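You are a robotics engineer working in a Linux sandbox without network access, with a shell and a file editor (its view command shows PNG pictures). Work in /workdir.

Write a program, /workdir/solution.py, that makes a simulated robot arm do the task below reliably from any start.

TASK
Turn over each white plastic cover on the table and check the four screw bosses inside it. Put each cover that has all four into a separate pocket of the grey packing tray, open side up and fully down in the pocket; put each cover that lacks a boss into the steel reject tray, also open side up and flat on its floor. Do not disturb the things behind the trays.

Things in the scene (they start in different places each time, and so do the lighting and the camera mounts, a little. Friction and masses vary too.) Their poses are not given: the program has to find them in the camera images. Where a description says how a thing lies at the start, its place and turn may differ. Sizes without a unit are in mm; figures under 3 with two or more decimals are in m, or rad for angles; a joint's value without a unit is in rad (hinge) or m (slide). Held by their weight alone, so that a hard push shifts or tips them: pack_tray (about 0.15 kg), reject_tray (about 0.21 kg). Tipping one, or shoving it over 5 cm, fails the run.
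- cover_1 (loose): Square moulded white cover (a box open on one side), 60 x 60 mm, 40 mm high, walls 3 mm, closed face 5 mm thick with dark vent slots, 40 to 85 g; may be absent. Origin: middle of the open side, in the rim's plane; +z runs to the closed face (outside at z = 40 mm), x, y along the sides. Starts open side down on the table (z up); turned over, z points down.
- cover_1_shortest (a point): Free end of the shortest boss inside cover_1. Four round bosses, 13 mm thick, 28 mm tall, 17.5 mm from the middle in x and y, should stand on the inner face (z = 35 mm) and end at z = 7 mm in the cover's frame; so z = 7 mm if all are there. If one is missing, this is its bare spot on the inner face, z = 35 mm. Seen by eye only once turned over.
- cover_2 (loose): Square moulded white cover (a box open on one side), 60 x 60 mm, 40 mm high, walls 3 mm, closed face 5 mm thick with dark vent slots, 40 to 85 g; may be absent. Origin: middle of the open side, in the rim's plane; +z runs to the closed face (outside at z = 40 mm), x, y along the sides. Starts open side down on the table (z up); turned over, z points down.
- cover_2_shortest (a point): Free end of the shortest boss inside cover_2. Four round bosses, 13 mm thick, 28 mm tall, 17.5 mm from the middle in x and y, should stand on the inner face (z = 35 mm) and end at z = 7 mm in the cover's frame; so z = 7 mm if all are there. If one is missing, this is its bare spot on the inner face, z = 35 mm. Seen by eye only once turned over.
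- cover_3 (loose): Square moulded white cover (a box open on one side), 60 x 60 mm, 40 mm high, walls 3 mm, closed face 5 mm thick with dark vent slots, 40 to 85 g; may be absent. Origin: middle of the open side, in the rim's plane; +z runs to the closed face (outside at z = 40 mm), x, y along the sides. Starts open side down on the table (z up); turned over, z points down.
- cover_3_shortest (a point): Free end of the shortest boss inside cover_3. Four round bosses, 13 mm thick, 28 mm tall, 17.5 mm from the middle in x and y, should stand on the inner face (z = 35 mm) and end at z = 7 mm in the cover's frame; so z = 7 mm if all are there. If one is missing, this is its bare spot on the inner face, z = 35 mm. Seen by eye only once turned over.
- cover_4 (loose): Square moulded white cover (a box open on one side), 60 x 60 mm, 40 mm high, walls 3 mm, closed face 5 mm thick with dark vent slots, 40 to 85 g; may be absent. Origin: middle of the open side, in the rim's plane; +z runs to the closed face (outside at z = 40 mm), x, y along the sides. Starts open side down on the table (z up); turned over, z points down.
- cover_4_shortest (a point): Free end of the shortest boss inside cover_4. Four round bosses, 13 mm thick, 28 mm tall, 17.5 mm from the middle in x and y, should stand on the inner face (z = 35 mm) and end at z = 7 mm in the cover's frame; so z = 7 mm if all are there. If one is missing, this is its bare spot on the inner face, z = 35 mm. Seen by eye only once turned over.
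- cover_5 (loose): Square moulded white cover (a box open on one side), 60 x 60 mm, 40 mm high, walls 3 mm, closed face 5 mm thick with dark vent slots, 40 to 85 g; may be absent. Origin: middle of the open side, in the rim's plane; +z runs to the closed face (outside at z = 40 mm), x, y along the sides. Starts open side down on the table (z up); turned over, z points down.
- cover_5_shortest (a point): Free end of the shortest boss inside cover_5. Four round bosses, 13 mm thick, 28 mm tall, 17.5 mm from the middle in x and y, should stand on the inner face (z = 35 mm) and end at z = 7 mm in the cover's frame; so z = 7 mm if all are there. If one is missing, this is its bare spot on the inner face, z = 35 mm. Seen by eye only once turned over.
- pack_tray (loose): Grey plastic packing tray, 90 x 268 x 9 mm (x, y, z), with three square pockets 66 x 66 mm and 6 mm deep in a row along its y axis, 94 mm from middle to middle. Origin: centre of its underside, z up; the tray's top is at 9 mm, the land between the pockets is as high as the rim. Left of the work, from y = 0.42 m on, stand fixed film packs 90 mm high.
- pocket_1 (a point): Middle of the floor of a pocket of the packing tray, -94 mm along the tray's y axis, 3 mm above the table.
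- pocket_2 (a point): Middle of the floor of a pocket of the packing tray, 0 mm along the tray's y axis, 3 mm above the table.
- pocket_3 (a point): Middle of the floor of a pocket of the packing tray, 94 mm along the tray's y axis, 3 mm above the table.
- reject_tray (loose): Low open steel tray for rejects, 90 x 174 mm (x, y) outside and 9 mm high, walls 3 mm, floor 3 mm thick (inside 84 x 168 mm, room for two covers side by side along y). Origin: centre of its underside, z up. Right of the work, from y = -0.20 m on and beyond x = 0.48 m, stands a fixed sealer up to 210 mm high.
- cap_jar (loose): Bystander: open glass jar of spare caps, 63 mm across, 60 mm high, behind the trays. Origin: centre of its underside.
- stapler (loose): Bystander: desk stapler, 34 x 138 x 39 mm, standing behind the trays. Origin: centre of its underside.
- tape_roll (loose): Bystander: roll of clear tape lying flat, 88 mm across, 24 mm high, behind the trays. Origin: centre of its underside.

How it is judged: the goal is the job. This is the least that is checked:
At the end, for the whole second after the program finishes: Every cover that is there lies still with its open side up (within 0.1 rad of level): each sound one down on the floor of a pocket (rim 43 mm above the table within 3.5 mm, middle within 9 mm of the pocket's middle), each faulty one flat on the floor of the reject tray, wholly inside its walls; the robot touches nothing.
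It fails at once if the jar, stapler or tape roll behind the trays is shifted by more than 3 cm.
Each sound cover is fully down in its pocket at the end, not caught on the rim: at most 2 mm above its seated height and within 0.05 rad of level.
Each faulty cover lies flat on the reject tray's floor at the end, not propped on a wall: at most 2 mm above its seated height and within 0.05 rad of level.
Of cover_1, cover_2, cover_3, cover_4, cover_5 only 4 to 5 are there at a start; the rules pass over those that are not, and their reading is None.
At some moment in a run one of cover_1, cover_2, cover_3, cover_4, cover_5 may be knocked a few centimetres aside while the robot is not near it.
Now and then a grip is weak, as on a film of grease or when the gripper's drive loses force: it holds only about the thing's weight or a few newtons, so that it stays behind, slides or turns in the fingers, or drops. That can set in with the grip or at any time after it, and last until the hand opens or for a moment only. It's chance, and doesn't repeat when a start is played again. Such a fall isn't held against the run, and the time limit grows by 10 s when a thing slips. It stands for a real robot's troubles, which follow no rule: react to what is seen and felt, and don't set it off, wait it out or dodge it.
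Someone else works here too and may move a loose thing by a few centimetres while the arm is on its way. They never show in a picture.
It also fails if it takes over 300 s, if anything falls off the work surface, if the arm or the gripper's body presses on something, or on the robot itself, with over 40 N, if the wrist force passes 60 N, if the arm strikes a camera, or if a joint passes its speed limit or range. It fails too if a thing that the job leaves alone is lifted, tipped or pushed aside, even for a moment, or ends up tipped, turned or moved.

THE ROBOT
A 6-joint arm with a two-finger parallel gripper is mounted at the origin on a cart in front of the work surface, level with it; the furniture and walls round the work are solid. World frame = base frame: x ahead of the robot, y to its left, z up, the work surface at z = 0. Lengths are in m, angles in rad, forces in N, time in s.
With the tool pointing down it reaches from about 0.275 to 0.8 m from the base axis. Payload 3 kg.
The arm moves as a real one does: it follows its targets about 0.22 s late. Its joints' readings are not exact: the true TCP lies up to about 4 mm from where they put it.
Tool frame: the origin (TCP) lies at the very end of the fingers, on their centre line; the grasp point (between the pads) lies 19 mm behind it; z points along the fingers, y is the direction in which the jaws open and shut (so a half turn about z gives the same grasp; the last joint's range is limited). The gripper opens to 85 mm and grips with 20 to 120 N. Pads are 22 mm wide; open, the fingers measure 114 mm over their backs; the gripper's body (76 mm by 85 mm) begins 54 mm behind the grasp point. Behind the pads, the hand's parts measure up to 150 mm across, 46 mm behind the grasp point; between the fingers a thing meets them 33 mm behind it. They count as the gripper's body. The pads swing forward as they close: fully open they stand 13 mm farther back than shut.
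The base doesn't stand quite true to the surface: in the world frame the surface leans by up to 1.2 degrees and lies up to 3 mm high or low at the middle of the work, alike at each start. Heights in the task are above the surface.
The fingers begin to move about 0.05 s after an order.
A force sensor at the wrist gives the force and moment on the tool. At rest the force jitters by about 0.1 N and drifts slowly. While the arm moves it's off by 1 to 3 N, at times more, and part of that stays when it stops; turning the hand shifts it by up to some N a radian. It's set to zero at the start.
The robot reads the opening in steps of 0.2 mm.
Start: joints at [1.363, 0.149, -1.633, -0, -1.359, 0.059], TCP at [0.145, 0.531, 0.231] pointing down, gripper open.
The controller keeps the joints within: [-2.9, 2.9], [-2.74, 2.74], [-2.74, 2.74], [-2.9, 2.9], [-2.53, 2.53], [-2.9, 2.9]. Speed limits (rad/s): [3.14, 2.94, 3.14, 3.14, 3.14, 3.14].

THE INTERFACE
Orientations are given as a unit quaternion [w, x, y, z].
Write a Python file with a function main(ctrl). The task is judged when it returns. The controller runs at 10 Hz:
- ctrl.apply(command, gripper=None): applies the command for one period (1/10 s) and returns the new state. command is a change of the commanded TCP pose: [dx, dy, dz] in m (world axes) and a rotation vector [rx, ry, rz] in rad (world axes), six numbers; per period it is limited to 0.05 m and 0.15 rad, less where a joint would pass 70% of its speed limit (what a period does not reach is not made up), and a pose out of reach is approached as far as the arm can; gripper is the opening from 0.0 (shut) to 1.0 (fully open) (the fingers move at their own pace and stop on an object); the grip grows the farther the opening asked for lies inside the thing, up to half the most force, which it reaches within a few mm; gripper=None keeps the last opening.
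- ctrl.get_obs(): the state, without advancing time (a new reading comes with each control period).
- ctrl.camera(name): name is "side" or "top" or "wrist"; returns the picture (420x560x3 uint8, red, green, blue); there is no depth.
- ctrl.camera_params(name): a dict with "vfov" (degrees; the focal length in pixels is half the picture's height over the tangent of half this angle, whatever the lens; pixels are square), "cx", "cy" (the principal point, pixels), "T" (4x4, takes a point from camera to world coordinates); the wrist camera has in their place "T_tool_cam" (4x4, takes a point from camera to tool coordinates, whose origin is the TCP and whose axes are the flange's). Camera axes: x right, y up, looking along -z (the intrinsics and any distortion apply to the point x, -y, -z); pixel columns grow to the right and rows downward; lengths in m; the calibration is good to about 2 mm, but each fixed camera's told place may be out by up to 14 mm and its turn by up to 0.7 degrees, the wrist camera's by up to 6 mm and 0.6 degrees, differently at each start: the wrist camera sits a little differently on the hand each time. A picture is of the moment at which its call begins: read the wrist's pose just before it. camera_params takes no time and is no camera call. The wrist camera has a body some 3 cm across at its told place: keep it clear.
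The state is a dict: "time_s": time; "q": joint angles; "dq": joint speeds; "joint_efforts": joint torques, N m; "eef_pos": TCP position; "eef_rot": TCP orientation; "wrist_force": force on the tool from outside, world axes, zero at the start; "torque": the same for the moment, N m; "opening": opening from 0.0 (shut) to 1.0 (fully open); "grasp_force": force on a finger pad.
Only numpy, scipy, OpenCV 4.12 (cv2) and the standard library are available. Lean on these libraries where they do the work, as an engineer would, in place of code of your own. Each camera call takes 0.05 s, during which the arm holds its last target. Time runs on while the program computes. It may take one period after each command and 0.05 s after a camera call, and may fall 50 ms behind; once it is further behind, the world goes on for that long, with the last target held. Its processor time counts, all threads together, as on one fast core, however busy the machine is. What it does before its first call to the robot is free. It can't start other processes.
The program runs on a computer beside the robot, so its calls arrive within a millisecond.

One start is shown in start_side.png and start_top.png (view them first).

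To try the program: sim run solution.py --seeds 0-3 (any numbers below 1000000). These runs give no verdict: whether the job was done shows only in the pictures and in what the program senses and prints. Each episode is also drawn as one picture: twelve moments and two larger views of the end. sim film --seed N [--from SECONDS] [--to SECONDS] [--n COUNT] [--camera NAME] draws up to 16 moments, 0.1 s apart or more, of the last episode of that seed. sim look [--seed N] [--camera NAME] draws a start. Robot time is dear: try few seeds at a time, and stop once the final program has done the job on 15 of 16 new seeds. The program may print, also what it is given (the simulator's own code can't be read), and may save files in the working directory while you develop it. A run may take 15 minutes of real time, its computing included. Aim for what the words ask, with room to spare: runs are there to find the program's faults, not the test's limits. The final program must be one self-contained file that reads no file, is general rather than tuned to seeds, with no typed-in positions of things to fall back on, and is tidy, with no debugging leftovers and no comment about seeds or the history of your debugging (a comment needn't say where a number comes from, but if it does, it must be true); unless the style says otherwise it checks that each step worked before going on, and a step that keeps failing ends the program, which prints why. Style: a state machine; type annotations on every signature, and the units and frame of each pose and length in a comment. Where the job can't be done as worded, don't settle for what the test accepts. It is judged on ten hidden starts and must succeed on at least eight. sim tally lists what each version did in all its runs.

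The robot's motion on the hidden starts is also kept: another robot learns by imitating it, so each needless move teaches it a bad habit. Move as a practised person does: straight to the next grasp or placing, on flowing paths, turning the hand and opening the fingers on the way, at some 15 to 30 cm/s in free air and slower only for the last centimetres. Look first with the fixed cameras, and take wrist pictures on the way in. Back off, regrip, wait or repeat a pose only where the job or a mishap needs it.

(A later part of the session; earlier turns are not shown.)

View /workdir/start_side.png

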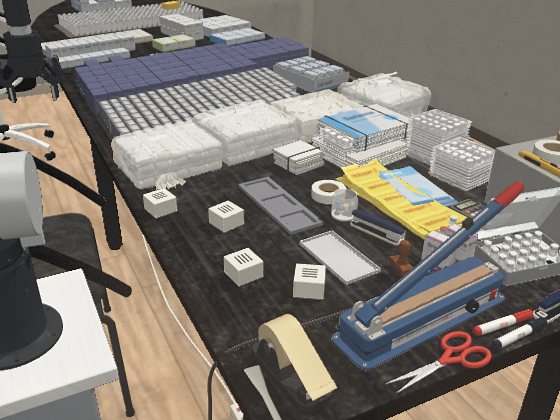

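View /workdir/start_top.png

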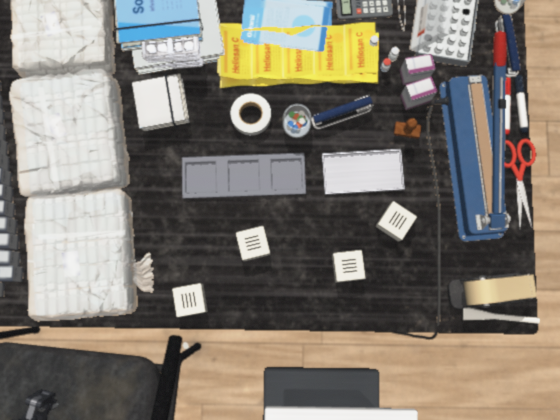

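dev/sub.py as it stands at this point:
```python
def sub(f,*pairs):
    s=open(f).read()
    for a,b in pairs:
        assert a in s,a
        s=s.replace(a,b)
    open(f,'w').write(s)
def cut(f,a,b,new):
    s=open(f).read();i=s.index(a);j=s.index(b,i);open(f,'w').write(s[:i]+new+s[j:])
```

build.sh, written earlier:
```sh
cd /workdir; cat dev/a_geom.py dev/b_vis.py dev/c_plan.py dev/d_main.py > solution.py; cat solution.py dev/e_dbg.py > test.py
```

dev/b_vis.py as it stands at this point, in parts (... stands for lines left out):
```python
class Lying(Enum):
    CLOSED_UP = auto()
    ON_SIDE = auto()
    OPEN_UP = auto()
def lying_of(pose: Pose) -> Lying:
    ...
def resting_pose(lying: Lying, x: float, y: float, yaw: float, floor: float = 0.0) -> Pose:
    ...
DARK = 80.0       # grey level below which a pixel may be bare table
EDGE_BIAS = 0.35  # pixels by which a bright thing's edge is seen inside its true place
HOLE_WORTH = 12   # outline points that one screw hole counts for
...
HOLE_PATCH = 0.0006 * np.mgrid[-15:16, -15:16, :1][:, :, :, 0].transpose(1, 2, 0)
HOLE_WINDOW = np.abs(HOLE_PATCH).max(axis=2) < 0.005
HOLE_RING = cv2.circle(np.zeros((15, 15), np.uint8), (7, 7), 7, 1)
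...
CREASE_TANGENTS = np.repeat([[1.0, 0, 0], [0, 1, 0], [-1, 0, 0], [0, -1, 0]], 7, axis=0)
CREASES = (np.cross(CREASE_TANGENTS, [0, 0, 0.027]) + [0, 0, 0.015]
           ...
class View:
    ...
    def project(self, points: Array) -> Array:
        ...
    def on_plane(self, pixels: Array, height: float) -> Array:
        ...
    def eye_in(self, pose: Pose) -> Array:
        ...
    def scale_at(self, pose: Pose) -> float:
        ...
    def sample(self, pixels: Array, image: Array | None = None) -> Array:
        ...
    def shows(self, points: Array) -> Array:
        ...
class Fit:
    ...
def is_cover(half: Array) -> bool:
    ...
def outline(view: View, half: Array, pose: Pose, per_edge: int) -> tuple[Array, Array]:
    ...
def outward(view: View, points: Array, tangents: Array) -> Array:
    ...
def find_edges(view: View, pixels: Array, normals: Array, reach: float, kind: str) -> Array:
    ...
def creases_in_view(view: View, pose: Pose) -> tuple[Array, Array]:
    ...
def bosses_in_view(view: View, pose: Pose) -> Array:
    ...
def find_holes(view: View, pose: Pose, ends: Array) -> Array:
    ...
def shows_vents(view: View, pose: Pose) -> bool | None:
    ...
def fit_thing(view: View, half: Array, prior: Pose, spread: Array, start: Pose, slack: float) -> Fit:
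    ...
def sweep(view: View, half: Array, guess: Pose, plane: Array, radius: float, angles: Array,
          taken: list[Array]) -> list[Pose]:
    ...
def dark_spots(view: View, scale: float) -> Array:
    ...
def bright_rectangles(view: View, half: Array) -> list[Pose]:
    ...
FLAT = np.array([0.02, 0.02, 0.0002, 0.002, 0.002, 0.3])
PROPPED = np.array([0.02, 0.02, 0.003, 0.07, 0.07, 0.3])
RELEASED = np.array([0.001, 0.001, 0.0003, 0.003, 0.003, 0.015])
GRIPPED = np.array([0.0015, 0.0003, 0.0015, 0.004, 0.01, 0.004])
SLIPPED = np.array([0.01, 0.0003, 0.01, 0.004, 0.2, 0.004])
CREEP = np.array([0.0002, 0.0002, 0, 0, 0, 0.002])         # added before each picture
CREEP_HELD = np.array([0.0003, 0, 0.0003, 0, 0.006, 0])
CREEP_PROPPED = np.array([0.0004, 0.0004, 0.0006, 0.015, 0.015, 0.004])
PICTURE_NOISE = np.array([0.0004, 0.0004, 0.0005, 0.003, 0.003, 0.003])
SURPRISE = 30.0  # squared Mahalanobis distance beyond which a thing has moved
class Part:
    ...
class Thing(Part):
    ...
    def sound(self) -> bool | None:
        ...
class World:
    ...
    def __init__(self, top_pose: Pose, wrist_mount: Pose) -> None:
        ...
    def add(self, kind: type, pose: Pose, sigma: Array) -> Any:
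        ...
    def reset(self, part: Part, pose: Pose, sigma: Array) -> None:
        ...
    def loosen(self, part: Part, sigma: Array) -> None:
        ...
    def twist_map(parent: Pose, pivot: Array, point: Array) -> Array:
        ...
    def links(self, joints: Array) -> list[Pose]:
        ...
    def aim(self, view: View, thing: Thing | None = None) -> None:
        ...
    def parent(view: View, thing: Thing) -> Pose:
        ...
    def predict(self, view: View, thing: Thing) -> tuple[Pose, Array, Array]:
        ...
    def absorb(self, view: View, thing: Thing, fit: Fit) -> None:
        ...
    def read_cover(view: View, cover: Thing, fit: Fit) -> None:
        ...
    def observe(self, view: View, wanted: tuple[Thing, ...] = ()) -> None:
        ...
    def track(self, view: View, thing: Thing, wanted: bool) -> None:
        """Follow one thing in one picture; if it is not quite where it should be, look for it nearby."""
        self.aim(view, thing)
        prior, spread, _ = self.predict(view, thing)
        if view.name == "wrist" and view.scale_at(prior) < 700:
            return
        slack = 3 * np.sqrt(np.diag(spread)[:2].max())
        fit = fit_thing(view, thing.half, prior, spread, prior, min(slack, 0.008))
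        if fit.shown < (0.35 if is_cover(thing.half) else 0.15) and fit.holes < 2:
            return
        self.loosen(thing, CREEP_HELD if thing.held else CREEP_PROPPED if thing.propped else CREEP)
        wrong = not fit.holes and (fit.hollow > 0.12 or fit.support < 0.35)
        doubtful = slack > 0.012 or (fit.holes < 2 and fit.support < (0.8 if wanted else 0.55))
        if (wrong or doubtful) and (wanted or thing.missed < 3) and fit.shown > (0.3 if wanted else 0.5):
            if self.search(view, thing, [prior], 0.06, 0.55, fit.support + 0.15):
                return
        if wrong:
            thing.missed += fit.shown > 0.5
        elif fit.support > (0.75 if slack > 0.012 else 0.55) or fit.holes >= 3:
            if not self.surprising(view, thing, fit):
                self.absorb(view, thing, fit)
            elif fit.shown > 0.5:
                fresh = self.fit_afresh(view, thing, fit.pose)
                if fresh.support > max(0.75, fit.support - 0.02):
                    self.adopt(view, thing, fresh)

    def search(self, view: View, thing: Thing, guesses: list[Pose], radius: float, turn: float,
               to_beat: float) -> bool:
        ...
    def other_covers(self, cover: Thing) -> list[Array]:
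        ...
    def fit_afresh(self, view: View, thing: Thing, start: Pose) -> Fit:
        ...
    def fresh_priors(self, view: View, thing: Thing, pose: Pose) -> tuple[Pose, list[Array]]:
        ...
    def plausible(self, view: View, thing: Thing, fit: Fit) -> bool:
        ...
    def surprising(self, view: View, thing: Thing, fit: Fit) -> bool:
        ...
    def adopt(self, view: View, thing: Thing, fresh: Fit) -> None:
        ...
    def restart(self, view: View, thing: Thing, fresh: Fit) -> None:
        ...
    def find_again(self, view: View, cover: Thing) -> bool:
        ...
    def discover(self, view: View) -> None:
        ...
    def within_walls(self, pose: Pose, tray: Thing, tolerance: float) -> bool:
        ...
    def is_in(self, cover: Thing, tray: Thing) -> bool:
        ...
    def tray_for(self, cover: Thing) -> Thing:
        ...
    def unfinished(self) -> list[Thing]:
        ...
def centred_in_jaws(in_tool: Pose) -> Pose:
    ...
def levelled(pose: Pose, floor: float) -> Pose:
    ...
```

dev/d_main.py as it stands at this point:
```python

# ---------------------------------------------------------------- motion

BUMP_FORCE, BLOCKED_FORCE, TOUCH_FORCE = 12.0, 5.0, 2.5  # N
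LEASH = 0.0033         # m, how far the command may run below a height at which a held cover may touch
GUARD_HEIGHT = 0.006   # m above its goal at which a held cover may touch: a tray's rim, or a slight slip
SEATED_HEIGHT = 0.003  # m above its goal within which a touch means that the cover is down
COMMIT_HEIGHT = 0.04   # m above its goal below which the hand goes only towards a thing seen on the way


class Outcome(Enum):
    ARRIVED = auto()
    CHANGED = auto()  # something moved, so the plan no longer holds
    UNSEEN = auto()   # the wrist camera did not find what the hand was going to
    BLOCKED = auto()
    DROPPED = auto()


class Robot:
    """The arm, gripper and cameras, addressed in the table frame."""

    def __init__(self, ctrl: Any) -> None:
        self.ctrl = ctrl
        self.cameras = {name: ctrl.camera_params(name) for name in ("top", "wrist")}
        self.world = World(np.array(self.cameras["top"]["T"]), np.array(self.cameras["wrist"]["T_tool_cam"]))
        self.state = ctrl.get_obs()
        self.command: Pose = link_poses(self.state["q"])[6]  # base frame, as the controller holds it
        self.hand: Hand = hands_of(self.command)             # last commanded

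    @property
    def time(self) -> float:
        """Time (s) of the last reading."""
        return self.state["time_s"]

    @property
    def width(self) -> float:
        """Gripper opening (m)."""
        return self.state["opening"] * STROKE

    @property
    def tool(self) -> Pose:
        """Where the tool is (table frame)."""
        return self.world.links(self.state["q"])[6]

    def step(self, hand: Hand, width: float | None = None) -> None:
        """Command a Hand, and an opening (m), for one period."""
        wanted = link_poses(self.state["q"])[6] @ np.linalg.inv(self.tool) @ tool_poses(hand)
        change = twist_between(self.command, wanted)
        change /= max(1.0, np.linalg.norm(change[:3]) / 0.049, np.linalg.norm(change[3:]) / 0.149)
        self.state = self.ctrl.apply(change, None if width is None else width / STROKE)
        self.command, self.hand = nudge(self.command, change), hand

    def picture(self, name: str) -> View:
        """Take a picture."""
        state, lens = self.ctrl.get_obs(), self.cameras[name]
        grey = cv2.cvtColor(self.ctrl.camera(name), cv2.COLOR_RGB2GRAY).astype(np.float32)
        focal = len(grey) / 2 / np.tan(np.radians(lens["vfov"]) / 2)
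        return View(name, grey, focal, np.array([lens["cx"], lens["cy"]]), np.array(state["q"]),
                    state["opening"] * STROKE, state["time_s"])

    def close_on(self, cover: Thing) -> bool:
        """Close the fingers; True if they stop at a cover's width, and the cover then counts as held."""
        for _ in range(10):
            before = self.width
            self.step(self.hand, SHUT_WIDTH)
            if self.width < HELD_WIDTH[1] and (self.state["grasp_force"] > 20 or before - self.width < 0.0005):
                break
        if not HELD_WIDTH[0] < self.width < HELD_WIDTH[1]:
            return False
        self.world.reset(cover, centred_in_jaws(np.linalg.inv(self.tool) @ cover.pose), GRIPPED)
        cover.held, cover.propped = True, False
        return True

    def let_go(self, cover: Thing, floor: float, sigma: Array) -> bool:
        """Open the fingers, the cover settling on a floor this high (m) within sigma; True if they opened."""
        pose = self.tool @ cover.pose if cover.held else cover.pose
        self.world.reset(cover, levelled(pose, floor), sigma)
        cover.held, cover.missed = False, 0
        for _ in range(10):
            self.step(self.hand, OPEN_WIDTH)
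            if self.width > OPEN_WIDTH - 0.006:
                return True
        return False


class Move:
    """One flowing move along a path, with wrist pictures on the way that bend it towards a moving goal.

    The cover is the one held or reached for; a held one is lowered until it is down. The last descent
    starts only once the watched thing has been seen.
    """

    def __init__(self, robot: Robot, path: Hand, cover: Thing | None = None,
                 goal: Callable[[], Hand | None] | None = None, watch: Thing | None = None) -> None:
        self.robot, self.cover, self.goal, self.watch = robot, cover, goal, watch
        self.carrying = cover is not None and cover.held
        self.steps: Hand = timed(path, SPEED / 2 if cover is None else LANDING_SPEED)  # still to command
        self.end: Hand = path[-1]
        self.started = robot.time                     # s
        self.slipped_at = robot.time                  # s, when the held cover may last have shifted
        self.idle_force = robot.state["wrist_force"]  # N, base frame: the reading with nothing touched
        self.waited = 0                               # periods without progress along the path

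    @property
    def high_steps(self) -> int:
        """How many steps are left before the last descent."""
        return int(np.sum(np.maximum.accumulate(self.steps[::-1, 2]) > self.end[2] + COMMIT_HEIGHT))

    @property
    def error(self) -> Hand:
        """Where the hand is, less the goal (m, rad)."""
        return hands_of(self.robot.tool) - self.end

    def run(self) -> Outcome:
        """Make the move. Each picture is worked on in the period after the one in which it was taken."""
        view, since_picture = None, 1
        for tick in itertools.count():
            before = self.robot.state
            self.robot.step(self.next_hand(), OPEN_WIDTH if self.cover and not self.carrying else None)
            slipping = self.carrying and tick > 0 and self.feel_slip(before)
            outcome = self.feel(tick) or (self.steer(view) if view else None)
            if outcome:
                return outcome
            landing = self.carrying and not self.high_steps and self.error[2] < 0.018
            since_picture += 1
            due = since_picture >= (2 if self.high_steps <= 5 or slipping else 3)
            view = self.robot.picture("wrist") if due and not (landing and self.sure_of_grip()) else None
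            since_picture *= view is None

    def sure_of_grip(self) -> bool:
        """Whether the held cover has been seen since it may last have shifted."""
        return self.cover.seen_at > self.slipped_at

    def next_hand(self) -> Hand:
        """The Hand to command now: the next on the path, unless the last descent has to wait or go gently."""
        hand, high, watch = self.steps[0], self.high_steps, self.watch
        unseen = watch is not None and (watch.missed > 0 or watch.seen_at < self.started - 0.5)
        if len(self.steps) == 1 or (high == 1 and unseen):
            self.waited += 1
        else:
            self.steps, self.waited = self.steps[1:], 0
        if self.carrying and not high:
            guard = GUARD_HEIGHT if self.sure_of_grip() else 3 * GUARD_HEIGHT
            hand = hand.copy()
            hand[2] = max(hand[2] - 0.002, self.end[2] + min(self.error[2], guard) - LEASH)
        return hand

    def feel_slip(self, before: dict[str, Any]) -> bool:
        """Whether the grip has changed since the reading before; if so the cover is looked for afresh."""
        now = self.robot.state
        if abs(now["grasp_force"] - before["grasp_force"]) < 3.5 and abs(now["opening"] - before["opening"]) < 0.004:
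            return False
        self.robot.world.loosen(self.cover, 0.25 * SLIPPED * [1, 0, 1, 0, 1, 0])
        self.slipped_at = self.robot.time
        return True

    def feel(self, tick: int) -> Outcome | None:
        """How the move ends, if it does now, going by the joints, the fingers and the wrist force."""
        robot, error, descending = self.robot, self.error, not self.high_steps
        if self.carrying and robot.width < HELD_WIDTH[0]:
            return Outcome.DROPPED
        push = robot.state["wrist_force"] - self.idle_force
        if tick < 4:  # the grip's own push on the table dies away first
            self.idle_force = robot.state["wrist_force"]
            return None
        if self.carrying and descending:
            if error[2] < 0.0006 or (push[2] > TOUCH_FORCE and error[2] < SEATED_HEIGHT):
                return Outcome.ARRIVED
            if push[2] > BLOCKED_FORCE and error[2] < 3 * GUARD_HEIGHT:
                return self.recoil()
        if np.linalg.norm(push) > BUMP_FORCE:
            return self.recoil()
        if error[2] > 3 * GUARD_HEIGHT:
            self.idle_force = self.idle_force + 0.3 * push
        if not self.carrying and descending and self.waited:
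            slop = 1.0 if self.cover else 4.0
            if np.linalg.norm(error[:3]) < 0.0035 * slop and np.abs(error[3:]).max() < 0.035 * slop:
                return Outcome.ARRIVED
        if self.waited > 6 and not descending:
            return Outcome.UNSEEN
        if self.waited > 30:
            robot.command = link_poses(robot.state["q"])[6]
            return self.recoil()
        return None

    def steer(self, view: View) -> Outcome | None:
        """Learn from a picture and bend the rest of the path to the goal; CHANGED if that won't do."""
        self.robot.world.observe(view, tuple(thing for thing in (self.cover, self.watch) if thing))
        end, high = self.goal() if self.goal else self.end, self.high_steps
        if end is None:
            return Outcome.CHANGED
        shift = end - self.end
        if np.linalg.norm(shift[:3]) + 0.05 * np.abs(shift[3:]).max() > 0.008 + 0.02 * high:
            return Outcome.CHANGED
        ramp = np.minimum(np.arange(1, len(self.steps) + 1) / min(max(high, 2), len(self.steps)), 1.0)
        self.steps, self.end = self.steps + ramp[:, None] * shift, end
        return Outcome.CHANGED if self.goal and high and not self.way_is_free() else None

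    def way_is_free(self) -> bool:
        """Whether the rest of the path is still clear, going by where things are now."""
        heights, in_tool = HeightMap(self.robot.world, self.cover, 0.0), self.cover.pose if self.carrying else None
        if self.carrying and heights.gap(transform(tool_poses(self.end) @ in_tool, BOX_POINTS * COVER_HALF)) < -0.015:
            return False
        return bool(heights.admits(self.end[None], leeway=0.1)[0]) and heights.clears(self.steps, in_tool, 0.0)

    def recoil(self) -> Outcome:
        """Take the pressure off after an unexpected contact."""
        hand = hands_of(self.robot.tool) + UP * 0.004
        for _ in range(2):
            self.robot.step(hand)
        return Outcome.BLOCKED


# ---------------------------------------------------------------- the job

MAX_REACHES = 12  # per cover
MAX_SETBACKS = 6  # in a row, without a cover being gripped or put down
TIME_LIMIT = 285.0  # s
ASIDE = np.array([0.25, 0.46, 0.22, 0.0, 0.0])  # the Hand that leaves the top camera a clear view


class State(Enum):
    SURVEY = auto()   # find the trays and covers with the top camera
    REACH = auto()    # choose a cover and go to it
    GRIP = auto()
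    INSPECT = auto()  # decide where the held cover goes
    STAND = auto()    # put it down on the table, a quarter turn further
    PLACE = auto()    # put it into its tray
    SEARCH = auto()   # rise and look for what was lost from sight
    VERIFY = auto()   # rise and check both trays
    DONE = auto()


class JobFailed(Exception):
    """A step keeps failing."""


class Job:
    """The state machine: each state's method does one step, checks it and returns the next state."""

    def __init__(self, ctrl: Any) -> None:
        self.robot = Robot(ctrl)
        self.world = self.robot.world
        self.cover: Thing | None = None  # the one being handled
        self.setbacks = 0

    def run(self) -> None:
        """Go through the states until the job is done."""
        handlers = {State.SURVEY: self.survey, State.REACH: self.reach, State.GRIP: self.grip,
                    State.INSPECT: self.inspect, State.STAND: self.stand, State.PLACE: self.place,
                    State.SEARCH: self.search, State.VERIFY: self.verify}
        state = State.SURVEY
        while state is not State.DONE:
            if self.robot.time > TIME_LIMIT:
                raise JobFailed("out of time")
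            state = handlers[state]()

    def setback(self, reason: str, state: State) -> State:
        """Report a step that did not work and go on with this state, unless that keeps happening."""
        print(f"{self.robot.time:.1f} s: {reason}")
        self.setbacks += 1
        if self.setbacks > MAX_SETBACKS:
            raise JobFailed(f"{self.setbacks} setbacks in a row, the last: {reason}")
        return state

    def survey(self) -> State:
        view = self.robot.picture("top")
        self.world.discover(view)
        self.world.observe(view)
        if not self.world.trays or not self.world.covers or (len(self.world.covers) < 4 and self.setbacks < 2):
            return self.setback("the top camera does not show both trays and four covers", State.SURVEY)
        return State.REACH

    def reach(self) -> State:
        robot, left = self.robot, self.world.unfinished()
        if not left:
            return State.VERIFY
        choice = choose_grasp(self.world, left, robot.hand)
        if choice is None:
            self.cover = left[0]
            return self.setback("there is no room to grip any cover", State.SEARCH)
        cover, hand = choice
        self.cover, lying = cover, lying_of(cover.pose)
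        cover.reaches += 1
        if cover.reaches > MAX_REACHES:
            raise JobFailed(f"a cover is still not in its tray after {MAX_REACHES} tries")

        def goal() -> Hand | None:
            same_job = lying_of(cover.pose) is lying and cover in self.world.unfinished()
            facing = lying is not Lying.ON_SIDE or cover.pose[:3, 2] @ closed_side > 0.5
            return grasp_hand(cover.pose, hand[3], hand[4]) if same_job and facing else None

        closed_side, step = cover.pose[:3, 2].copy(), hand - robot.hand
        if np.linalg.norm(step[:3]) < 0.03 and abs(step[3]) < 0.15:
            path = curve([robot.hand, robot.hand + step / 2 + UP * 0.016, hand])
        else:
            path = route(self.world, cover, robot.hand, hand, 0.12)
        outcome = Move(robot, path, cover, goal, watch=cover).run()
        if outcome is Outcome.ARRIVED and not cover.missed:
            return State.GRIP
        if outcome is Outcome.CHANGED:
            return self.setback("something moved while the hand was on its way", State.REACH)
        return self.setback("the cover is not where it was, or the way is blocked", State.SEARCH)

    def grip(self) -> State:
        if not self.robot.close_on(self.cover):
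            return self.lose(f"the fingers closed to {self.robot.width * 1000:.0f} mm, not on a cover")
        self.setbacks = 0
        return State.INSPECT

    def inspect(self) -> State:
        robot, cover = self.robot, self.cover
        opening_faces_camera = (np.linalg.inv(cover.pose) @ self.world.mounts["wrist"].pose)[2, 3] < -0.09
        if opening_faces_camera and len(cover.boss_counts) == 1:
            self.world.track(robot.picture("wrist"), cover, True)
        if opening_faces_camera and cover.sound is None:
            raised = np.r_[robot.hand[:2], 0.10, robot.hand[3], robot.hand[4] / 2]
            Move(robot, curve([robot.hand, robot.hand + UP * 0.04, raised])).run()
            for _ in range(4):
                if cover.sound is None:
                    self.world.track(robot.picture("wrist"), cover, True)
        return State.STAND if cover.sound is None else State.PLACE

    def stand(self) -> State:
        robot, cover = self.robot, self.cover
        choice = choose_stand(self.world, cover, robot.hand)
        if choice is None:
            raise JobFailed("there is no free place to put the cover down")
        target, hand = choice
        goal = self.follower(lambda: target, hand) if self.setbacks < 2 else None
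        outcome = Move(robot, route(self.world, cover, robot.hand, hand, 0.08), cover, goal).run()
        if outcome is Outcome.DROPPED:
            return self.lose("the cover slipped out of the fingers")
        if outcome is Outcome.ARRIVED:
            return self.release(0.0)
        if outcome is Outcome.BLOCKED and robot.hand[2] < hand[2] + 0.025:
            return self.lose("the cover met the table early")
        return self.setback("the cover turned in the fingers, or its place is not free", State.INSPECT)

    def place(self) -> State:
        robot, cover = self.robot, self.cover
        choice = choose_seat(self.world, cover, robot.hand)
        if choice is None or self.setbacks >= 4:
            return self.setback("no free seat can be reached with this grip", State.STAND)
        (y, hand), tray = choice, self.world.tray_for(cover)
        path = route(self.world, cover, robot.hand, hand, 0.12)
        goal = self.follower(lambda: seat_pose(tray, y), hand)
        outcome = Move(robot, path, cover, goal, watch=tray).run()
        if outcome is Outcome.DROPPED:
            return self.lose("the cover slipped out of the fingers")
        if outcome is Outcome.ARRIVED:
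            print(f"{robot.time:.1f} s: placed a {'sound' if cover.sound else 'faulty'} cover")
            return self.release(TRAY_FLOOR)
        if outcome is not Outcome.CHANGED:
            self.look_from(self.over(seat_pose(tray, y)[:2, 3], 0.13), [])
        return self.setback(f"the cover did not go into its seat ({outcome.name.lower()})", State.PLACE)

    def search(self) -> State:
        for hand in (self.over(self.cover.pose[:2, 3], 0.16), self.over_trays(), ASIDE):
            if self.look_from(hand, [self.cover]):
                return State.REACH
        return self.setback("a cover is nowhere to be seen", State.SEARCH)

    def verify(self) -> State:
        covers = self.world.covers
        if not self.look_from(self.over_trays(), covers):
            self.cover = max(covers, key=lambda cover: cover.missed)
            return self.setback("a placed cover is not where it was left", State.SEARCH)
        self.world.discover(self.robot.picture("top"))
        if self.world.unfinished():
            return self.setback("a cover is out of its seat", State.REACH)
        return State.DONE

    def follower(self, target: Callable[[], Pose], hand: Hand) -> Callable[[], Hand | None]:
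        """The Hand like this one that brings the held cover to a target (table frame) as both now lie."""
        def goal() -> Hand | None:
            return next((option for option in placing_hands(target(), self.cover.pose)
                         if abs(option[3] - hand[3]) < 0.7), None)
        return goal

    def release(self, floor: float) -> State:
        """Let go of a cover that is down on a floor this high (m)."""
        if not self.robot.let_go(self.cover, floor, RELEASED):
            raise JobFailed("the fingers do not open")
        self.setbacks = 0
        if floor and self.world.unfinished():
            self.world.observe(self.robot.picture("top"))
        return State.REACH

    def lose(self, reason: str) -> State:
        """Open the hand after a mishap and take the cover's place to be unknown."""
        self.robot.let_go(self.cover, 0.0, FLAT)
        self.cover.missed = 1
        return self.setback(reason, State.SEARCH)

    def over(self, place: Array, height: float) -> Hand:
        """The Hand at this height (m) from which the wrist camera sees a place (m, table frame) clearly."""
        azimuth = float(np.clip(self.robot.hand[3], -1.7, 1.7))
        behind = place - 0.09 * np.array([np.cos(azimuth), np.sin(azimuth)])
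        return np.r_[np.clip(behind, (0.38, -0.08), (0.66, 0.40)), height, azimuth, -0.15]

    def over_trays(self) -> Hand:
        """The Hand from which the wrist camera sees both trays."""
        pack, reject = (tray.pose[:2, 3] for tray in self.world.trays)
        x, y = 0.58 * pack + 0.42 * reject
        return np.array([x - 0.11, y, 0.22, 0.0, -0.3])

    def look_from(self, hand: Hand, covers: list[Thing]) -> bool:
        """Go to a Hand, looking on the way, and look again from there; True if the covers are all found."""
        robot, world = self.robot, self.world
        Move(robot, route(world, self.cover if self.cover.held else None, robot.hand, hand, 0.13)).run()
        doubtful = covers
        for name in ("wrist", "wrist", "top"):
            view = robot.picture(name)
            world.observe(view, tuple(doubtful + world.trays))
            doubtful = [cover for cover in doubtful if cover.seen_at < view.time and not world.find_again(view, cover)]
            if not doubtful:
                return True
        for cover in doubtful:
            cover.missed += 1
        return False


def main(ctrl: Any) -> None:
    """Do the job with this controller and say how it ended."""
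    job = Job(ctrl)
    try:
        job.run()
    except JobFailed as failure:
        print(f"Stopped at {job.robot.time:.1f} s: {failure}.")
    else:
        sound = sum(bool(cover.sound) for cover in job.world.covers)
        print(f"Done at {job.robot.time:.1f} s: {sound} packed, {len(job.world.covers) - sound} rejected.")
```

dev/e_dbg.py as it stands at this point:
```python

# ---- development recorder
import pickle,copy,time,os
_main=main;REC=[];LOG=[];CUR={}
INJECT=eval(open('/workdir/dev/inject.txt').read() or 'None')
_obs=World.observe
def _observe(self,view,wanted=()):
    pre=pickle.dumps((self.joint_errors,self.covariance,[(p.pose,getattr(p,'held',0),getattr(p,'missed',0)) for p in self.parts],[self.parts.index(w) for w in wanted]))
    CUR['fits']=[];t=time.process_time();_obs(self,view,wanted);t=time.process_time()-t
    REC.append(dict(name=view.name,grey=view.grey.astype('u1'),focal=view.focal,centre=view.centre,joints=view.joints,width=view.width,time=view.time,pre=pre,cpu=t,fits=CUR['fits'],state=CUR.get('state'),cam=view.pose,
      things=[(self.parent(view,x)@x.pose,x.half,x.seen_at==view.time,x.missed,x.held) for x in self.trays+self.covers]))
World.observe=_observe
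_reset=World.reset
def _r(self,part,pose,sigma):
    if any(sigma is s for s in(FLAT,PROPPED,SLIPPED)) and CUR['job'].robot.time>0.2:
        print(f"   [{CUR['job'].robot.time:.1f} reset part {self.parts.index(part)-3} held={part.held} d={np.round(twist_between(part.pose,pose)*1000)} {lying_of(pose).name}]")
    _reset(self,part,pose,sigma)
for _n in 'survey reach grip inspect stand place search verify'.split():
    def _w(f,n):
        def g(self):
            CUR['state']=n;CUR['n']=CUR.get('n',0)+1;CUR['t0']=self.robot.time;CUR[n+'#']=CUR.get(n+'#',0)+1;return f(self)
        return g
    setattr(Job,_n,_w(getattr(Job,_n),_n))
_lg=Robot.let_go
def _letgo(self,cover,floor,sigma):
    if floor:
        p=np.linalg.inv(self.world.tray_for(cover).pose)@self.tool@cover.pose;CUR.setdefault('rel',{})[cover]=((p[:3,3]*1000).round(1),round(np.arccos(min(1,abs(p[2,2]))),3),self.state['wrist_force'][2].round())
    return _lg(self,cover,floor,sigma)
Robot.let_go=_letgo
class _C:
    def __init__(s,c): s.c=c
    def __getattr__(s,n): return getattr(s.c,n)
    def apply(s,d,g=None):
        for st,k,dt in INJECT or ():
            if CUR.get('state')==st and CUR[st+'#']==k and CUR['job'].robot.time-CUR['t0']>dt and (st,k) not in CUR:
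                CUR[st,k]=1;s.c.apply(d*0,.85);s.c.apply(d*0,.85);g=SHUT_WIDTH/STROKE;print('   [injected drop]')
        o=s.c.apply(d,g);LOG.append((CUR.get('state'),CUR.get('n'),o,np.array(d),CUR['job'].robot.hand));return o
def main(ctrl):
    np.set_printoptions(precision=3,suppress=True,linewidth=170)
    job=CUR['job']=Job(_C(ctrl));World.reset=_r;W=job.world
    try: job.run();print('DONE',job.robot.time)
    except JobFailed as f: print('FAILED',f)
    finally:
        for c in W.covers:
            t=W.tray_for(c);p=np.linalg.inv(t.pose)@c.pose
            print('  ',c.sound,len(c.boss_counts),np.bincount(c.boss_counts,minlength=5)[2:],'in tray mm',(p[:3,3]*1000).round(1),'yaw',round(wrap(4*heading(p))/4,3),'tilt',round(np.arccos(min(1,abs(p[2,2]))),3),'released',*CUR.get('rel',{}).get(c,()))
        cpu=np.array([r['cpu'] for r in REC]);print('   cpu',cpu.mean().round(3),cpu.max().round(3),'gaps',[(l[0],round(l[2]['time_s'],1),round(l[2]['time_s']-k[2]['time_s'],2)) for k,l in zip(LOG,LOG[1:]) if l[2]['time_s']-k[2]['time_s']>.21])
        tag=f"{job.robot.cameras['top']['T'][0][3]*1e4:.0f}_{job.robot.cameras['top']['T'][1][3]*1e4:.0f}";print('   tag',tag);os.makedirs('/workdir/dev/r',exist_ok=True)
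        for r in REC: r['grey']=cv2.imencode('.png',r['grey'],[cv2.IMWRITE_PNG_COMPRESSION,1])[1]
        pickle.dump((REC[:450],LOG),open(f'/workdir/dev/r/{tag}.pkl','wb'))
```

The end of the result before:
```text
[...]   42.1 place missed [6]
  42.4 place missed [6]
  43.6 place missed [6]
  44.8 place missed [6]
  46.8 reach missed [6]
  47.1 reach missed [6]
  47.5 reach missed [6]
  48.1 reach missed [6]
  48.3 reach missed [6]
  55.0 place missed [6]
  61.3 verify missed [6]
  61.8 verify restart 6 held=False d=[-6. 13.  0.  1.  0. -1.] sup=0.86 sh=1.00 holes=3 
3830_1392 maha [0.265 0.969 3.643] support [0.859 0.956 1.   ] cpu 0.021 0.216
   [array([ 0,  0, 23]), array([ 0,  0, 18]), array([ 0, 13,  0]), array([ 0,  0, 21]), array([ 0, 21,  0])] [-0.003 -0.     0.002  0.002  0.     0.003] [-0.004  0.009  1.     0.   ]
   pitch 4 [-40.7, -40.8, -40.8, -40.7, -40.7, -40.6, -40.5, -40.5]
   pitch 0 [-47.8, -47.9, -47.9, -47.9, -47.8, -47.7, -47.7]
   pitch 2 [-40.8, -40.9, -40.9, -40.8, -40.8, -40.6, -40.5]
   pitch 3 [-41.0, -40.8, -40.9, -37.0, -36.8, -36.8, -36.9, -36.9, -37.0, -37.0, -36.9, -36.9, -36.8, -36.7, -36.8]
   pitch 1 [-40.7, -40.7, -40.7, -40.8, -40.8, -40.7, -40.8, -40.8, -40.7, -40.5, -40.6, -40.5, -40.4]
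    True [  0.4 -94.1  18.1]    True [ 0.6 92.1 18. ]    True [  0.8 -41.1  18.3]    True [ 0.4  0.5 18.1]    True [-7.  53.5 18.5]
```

```bash
cd /workdir; python3 - <<'E'
import sys;sys.path.insert(0,'dev')
from sub import *
sub('dev/b_vis.py',("(wanted or thing.missed < 3) and fit.shown > (0.3 if wanted else 0.5)","fit.shown > (0.3 if wanted else 0.5 if thing.missed < 3 else 0.8)"))
sub('dev/d_main.py',("""        self.robot.world.observe(view, tuple(thing for thing in (self.cover, self.watch) if thing))
""","""        world = self.robot.world
        astray = [cover for cover in world.covers
                  if cover.missed and np.linalg.norm(cover.pose[:2, 3] - self.end[:2]) < 0.15]
        world.observe(view, tuple(thing for thing in (self.cover, self.watch, *astray) if thing))
"""))
sub('dev/e_dbg.py',("    return _lg(self,cover,floor,sigma)","""        CUR['np']=CUR.get('np',0)+1
        for st,k,d in INJECT or ():
            if st=='prop' and k==CUR['np']:
                h=self.hand.copy();pose=self.tool@cover.pose;tr=self.world.tray_for(cover).pose
                for i in range(5): self.step(h+UP*.010)
                for i in range(6): self.step(h+UP*.009+np.r_[tr[:2,:2]@d,0,0,0])
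                cover.held=False;cover.pose=pose;print('   [injected prop]',d)
    return _lg(self,cover,floor,sigma)"""))
E
sh dev/build.sh; echo "[('stand',1,1.0),('place',2,1.0),('prop',3,(0.006,0))]" > dev/inject.txt; sim run test.py --seeds 8-9;  echo "[('stand',2,0.6),('place',1,1.9),('prop',2,(-0.016,0)),('prop',5,(0,0.007))]" > dev/inject.txt; sim run test.py --seeds 10-11
```

```text
seed 8: ran (82.93 s, 4.12 s of it while the program computed)
  peaks (forces smoothed over 0.04 s; joint_speed as a share of its limit): {'wrist_N': 34.7, 'joint_speed': 0.47}; upsets: ['cover_1 was moved 16 mm at 1.9 s', 'cover_5 knocked at 23.1 s']
  printed:
       [3.6 reset part 2 held=False d=[ 9. 12. -0. -0. -0.  2.] CLOSED_UP]
       [injected drop]
       [4.4 reset part 3 held=True d=[ 484.  243.   33. 2443. -918. 1127.] ON_SIDE]
    4.7 s: the cover slipped out of the fingers
       [11.9 reset part 3 held=False d=[  -40.    98.   -10.  -418. -1562.   715.] OPEN_UP]
    18.4 s: placed a faulty cover
       [24.4 reset part 3 held=False d=[  1.  15.   0.   0.  -0. -13.] OPEN_UP]
       [injected drop]
       [28.4 reset part 5 held=True d=[  564.   118.    25.  2196. -1441.   828.] OPEN_UP]
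    28.7 s: the cover slipped out of the fingers
       [29.6 reset part 5 held=False d=[  -88.    -1.    10.   439. -1512.  -196.] ON_SIDE]
    30.7 s: something moved while the hand was on its way
    33.5 s: no free seat can be reached with this grip
    42.9 s: placed a sound cover
       [52.6 reset part 4 held=True d=[ 3. -0.  3.  0. 79. -1.] CLOSED_UP]
    54.4 s: placed a sound cover
       [injected prop] (0.006, 0)
       [57.3 reset part 4 held=False d=[-0. -0. -1.  0.  3.  8.] OPEN_UP]
       [59.1 reset part 2 held=True d=[  398.   202.    19. -2521.  1069.   896.] CLOSED_UP]
    59.4 s: the cover slipped out of the fingers
    64.6 s: placed a sound cover
    77.7 s: placed a sound cover
    DONE 80.35
       True 18 [ 0  0 18] in tray mm [ 0.2 94.7 17.7] yaw -0.001 tilt 0.006 released [ 0.2 94.2 18.1] 0.002 -1.0
       False 29 [ 0 29  0] in tray mm [ 0.6 53.1 18.3] yaw 0.002 tilt 0.002 released [ 0.3 42.3 18.6] 0.002 -1.0
       True 29 [ 0  0 29] in tray mm [ 2.   1.2 17.8] yaw 0.013 tilt 0.002 released [ 0.1 -0.  19. ] 0.006 5.0
       True 60 [ 0  2 58] in tray mm [ -0.  -94.   17.5] yaw -0.002 tilt 0.002 released [  0.1 -93.7  17.8] 0.003 -1.0
       cpu 0.021 0.176 gaps [('stand', 4.2, 0.3), ('search', 7.5, 1.82), ('search', 9.8, 1.01), ('reach', 12.4, 0.46), ('place', 28.3, 0.3), ('reach', 29.9, 0.39)]
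       tag 3549_1488
seed 9: ran (119.4 s, 1.6 s of it while the program computed)
  peaks (forces smoothed over 0.04 s; joint_speed as a share of its limit): {'wrist_N': 26.57, 'joint_speed': 0.47}; upsets: ['cover_1 was moved 22 mm at 18.1 s', 'cover_4 knocked at 54.5 s']
  printed:
       [4.4 reset part 5 held=True d=[  508.   241.    20. -2275.  1415.   792.] CLOSED_UP]
    4.7 s: the cover slipped out of the fingers
    16.4 s: placed a sound cover
       [injected drop]
       [26.1 reset part 4 held=True d=[  628.   120.    25.  1980. -1665.   739.] OPEN_UP]
    26.4 s: the cover slipped out of the fingers
       [26.7 reset part 4 held=False d=[ -37.   35.    3.   -0.   -0. -293.] OPEN_UP]
    32.4 s: the cover did not go into its seat (blocked)
    34.1 s: placed a sound cover
       [35.7 reset part 2 held=False d=[-19. -11.  -0.  -0.  -0.  -2.] CLOSED_UP]
       [44.8 reset part 4 held=False d=[ 2.  1. -1. -2.  1.  5.] OPEN_UP]
    47.2 s: placed a sound cover
       [injected prop] (0.006, 0)
    52.6 s: placed a sound cover
    55.5 s: something moved while the hand was on its way
       [66.7 reset part 4 held=False d=[ -6.   3.  -0.  -2.  -1. -10.] OPEN_UP]
    FAILED a cover is still not in its tray after 12 tries
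       True 18 [ 0  0 18] in tray mm [ 0.5 92.8 19.1] yaw 0.034 tilt 0.006 released [ 0.3 94.  18.1] 0.002 -1.0
       None 0 [0 0 0] in tray mm [-73.5 188.9  25.6] yaw -0.106 tilt 1.568 released
       True 62 [ 0  4 58] in tray mm [ -6.  -89.1  17.9] yaw -0.004 tilt 0.0 released [  0.2 -93.7  20.5] 0.004 10.0
       True 27 [ 0  0 27] in tray mm [-2.2  3.1 17.9] yaw -0.033 tilt 0.003 released [ 0.3  0.1 18.2] 0.001 1.0
       cpu 0.036 0.172 gaps [('place', 26.0, 0.3), ('stand', 60.2, 0.3), ('stand', 66.5, 0.3), ('stand', 71.7, 0.3), ('stand', 76.9, 0.3), ('stand', 82.1, 0.3), ('stand', 87.3, 0.3), ('stand', 92.5, 0.3), ('stand', 97.7, 0.3), ('stand', 102.9, 0.3), ('stand', 108.1, 0.3), ('stand', 113.3, 0.3)]
       tag 3589_1459
seed 8 drawn, picture: /workdir/pics/film_14_8.png
seed 9 drawn, picture: /workdir/pics/film_14_9.png
2 run
seed 10: ran (88.08 s, 1.32 s of it while the program computed)
  peaks (forces smoothed over 0.04 s; joint_speed as a share of its limit): {'wrist_N': 21.31, 'joint_speed': 0.47}; upsets: ['cover_3 knocked at 17.9 s']
  printed:
       [injected drop]
       [11.5 reset part 2 held=True d=[  646.   229.    25.  2063. -1615.   739.] OPEN_UP]
    11.8 s: the cover slipped out of the fingers
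       [12.1 reset part 2 held=False d=[-15.   2.   3.  -0.   0.  16.] OPEN_UP]
       [12.3 reset part 2 held=False d=[  3.   1.  -8. -82. 333.  -1.] OPEN_UP]
       [12.6 reset part 2 held=False d=[  5.   1.  -5. -49. 200.  -4.] OPEN_UP]
       [injected drop]
       [16.2 reset part 5 held=True d=[  501.   222.    24. -2246.  1406.   823.] CLOSED_UP]
    16.5 s: the cover slipped out of the fingers
       [26.8 reset part 3 held=False d=[46. -8. -0. -0. -0.  2.] CLOSED_UP]
    28.2 s: placed a faulty cover
    39.9 s: placed a sound cover
       [injected prop] (-0.016, 0)
       [41.5 reset part 4 held=False d=[-13.  -2.   0.  -0.   0.  21.] OPEN_UP]
       [42.8 reset part 4 held=False d=[-2. -1. -0.  0. -0.  5.] OPEN_UP]
    51.9 s: the cover did not go into its seat (unseen)
    53.6 s: placed a sound cover
    59.8 s: placed a faulty cover
    74.7 s: placed a sound cover
       [injected prop] (0, 0.007)
    78.5 s: a cover is out of its seat
       [79.6 reset part 3 held=False d=[-1. -0. -1. -6.  1.  8.] OPEN_UP]
    83.2 s: placed a sound cover
    DONE 85.5
       True 39 [ 0  0 39] in tray mm [-1.3  1.9 17.8] yaw 0.001 tilt 0.003 released
       True 25 [ 0  0 25] in tray mm [-0.1 95.  18. ] yaw 0.0 tilt 0.001 released [ 0.  94.6 18.3] 0.003 -1.0
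       True 37 [ 0  0 37] in tray mm [ -2.4 -93.   18. ] yaw -0.005 tilt 0.002 released [  0.4 -93.7  20.6] 0.011 5.0
       False 30 [ 0 30  0] in tray mm [ 0.6 41.9 18.3] yaw 0.001 tilt 0.001 released [ 0.3 42.1 19. ] 0.003 11.0
       False 20 [ 1 19  0] in tray mm [  0.4 -41.4  18.3] yaw 0.003 tilt 0.003 released [  0.2 -41.7  18.6] 0.003 0.0
       cpu 0.019 0.16 gaps [('place', 11.4, 0.35), ('stand', 16.1, 0.35)]
       tag 3694_1377
seed 11: ran (101.59 s, 1.24 s of it while the program computed)
  peaks (forces smoothed over 0.04 s; joint_speed as a share of its limit): {'wrist_N': 19.96, 'joint_speed': 0.46}; upsets: ['cover_4 knocked at 25.6 s']
  printed:
       [injected drop]
       [12.7 reset part 2 held=True d=[  607.   288.    26.  2054. -1601.   765.] OPEN_UP]
    13.0 s: the cover slipped out of the fingers
       [13.3 reset part 2 held=False d=[-3.  7.  3. -0. -0. 26.] OPEN_UP]
       [14.6 reset part 2 held=False d=[   3.   -4.   -6.  -69. -132.    3.] OPEN_UP]
    17.6 s: placed a sound cover
       [injected drop]
       [21.7 reset part 4 held=True d=[  504.    79.    24. -2184.  1633.   643.] CLOSED_UP]
    22.0 s: the cover slipped out of the fingers
    33.9 s: placed a sound cover
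       [injected prop] (-0.016, 0)
       [35.6 reset part 4 held=False d=[-14.  -1.   0.   0.   0.  29.] OPEN_UP]
    37.9 s: something moved while the hand was on its way
       [43.9 reset part 4 held=False d=[ 1.  4. -0.  1.  0. 17.] OPEN_UP]
    FAILED a cover is still not in its tray after 12 tries
       True 21 [ 0  0 21] in tray mm [-3.2  2.8 18.6] yaw 0.007 tilt 0.003 released [ 0.2 -0.  19.8] 0.005 4.0
       None 0 [0 0 0] in tray mm [-132.8  134.4   25.9] yaw 0.085 tilt 1.567 released
       True 12 [ 0  0 12] in tray mm [-12.2 -89.4  21.6] yaw 0.043 tilt 0.131 released [  0.5 -94.   18.9] 0.003 -0.0
       None 0 [0 0 0] in tray mm [-107.  -101.2   15.1] yaw 0.479 tilt 0.003 released
       cpu 0.033 0.14 gaps [('place', 12.6, 0.3), ('stand', 21.6, 0.35), ('stand', 42.4, 0.3), ('stand', 48.7, 0.3), ('stand', 53.9, 0.3), ('stand', 59.1, 0.3), ('stand', 64.3, 0.3), ('stand', 69.6, 0.35), ('stand', 74.8, 0.3), ('stand', 80.1, 0.3), ('stand', 85.3, 0.3), ('stand', 90.6, 0.3), ('stand', 95.8, 0.3)]
       tag 3528_1443
seed 10 drawn, picture: /workdir/pics/film_16_10.png
seed 11 drawn, picture: /workdir/pics/film_16_11.png
2 run
```

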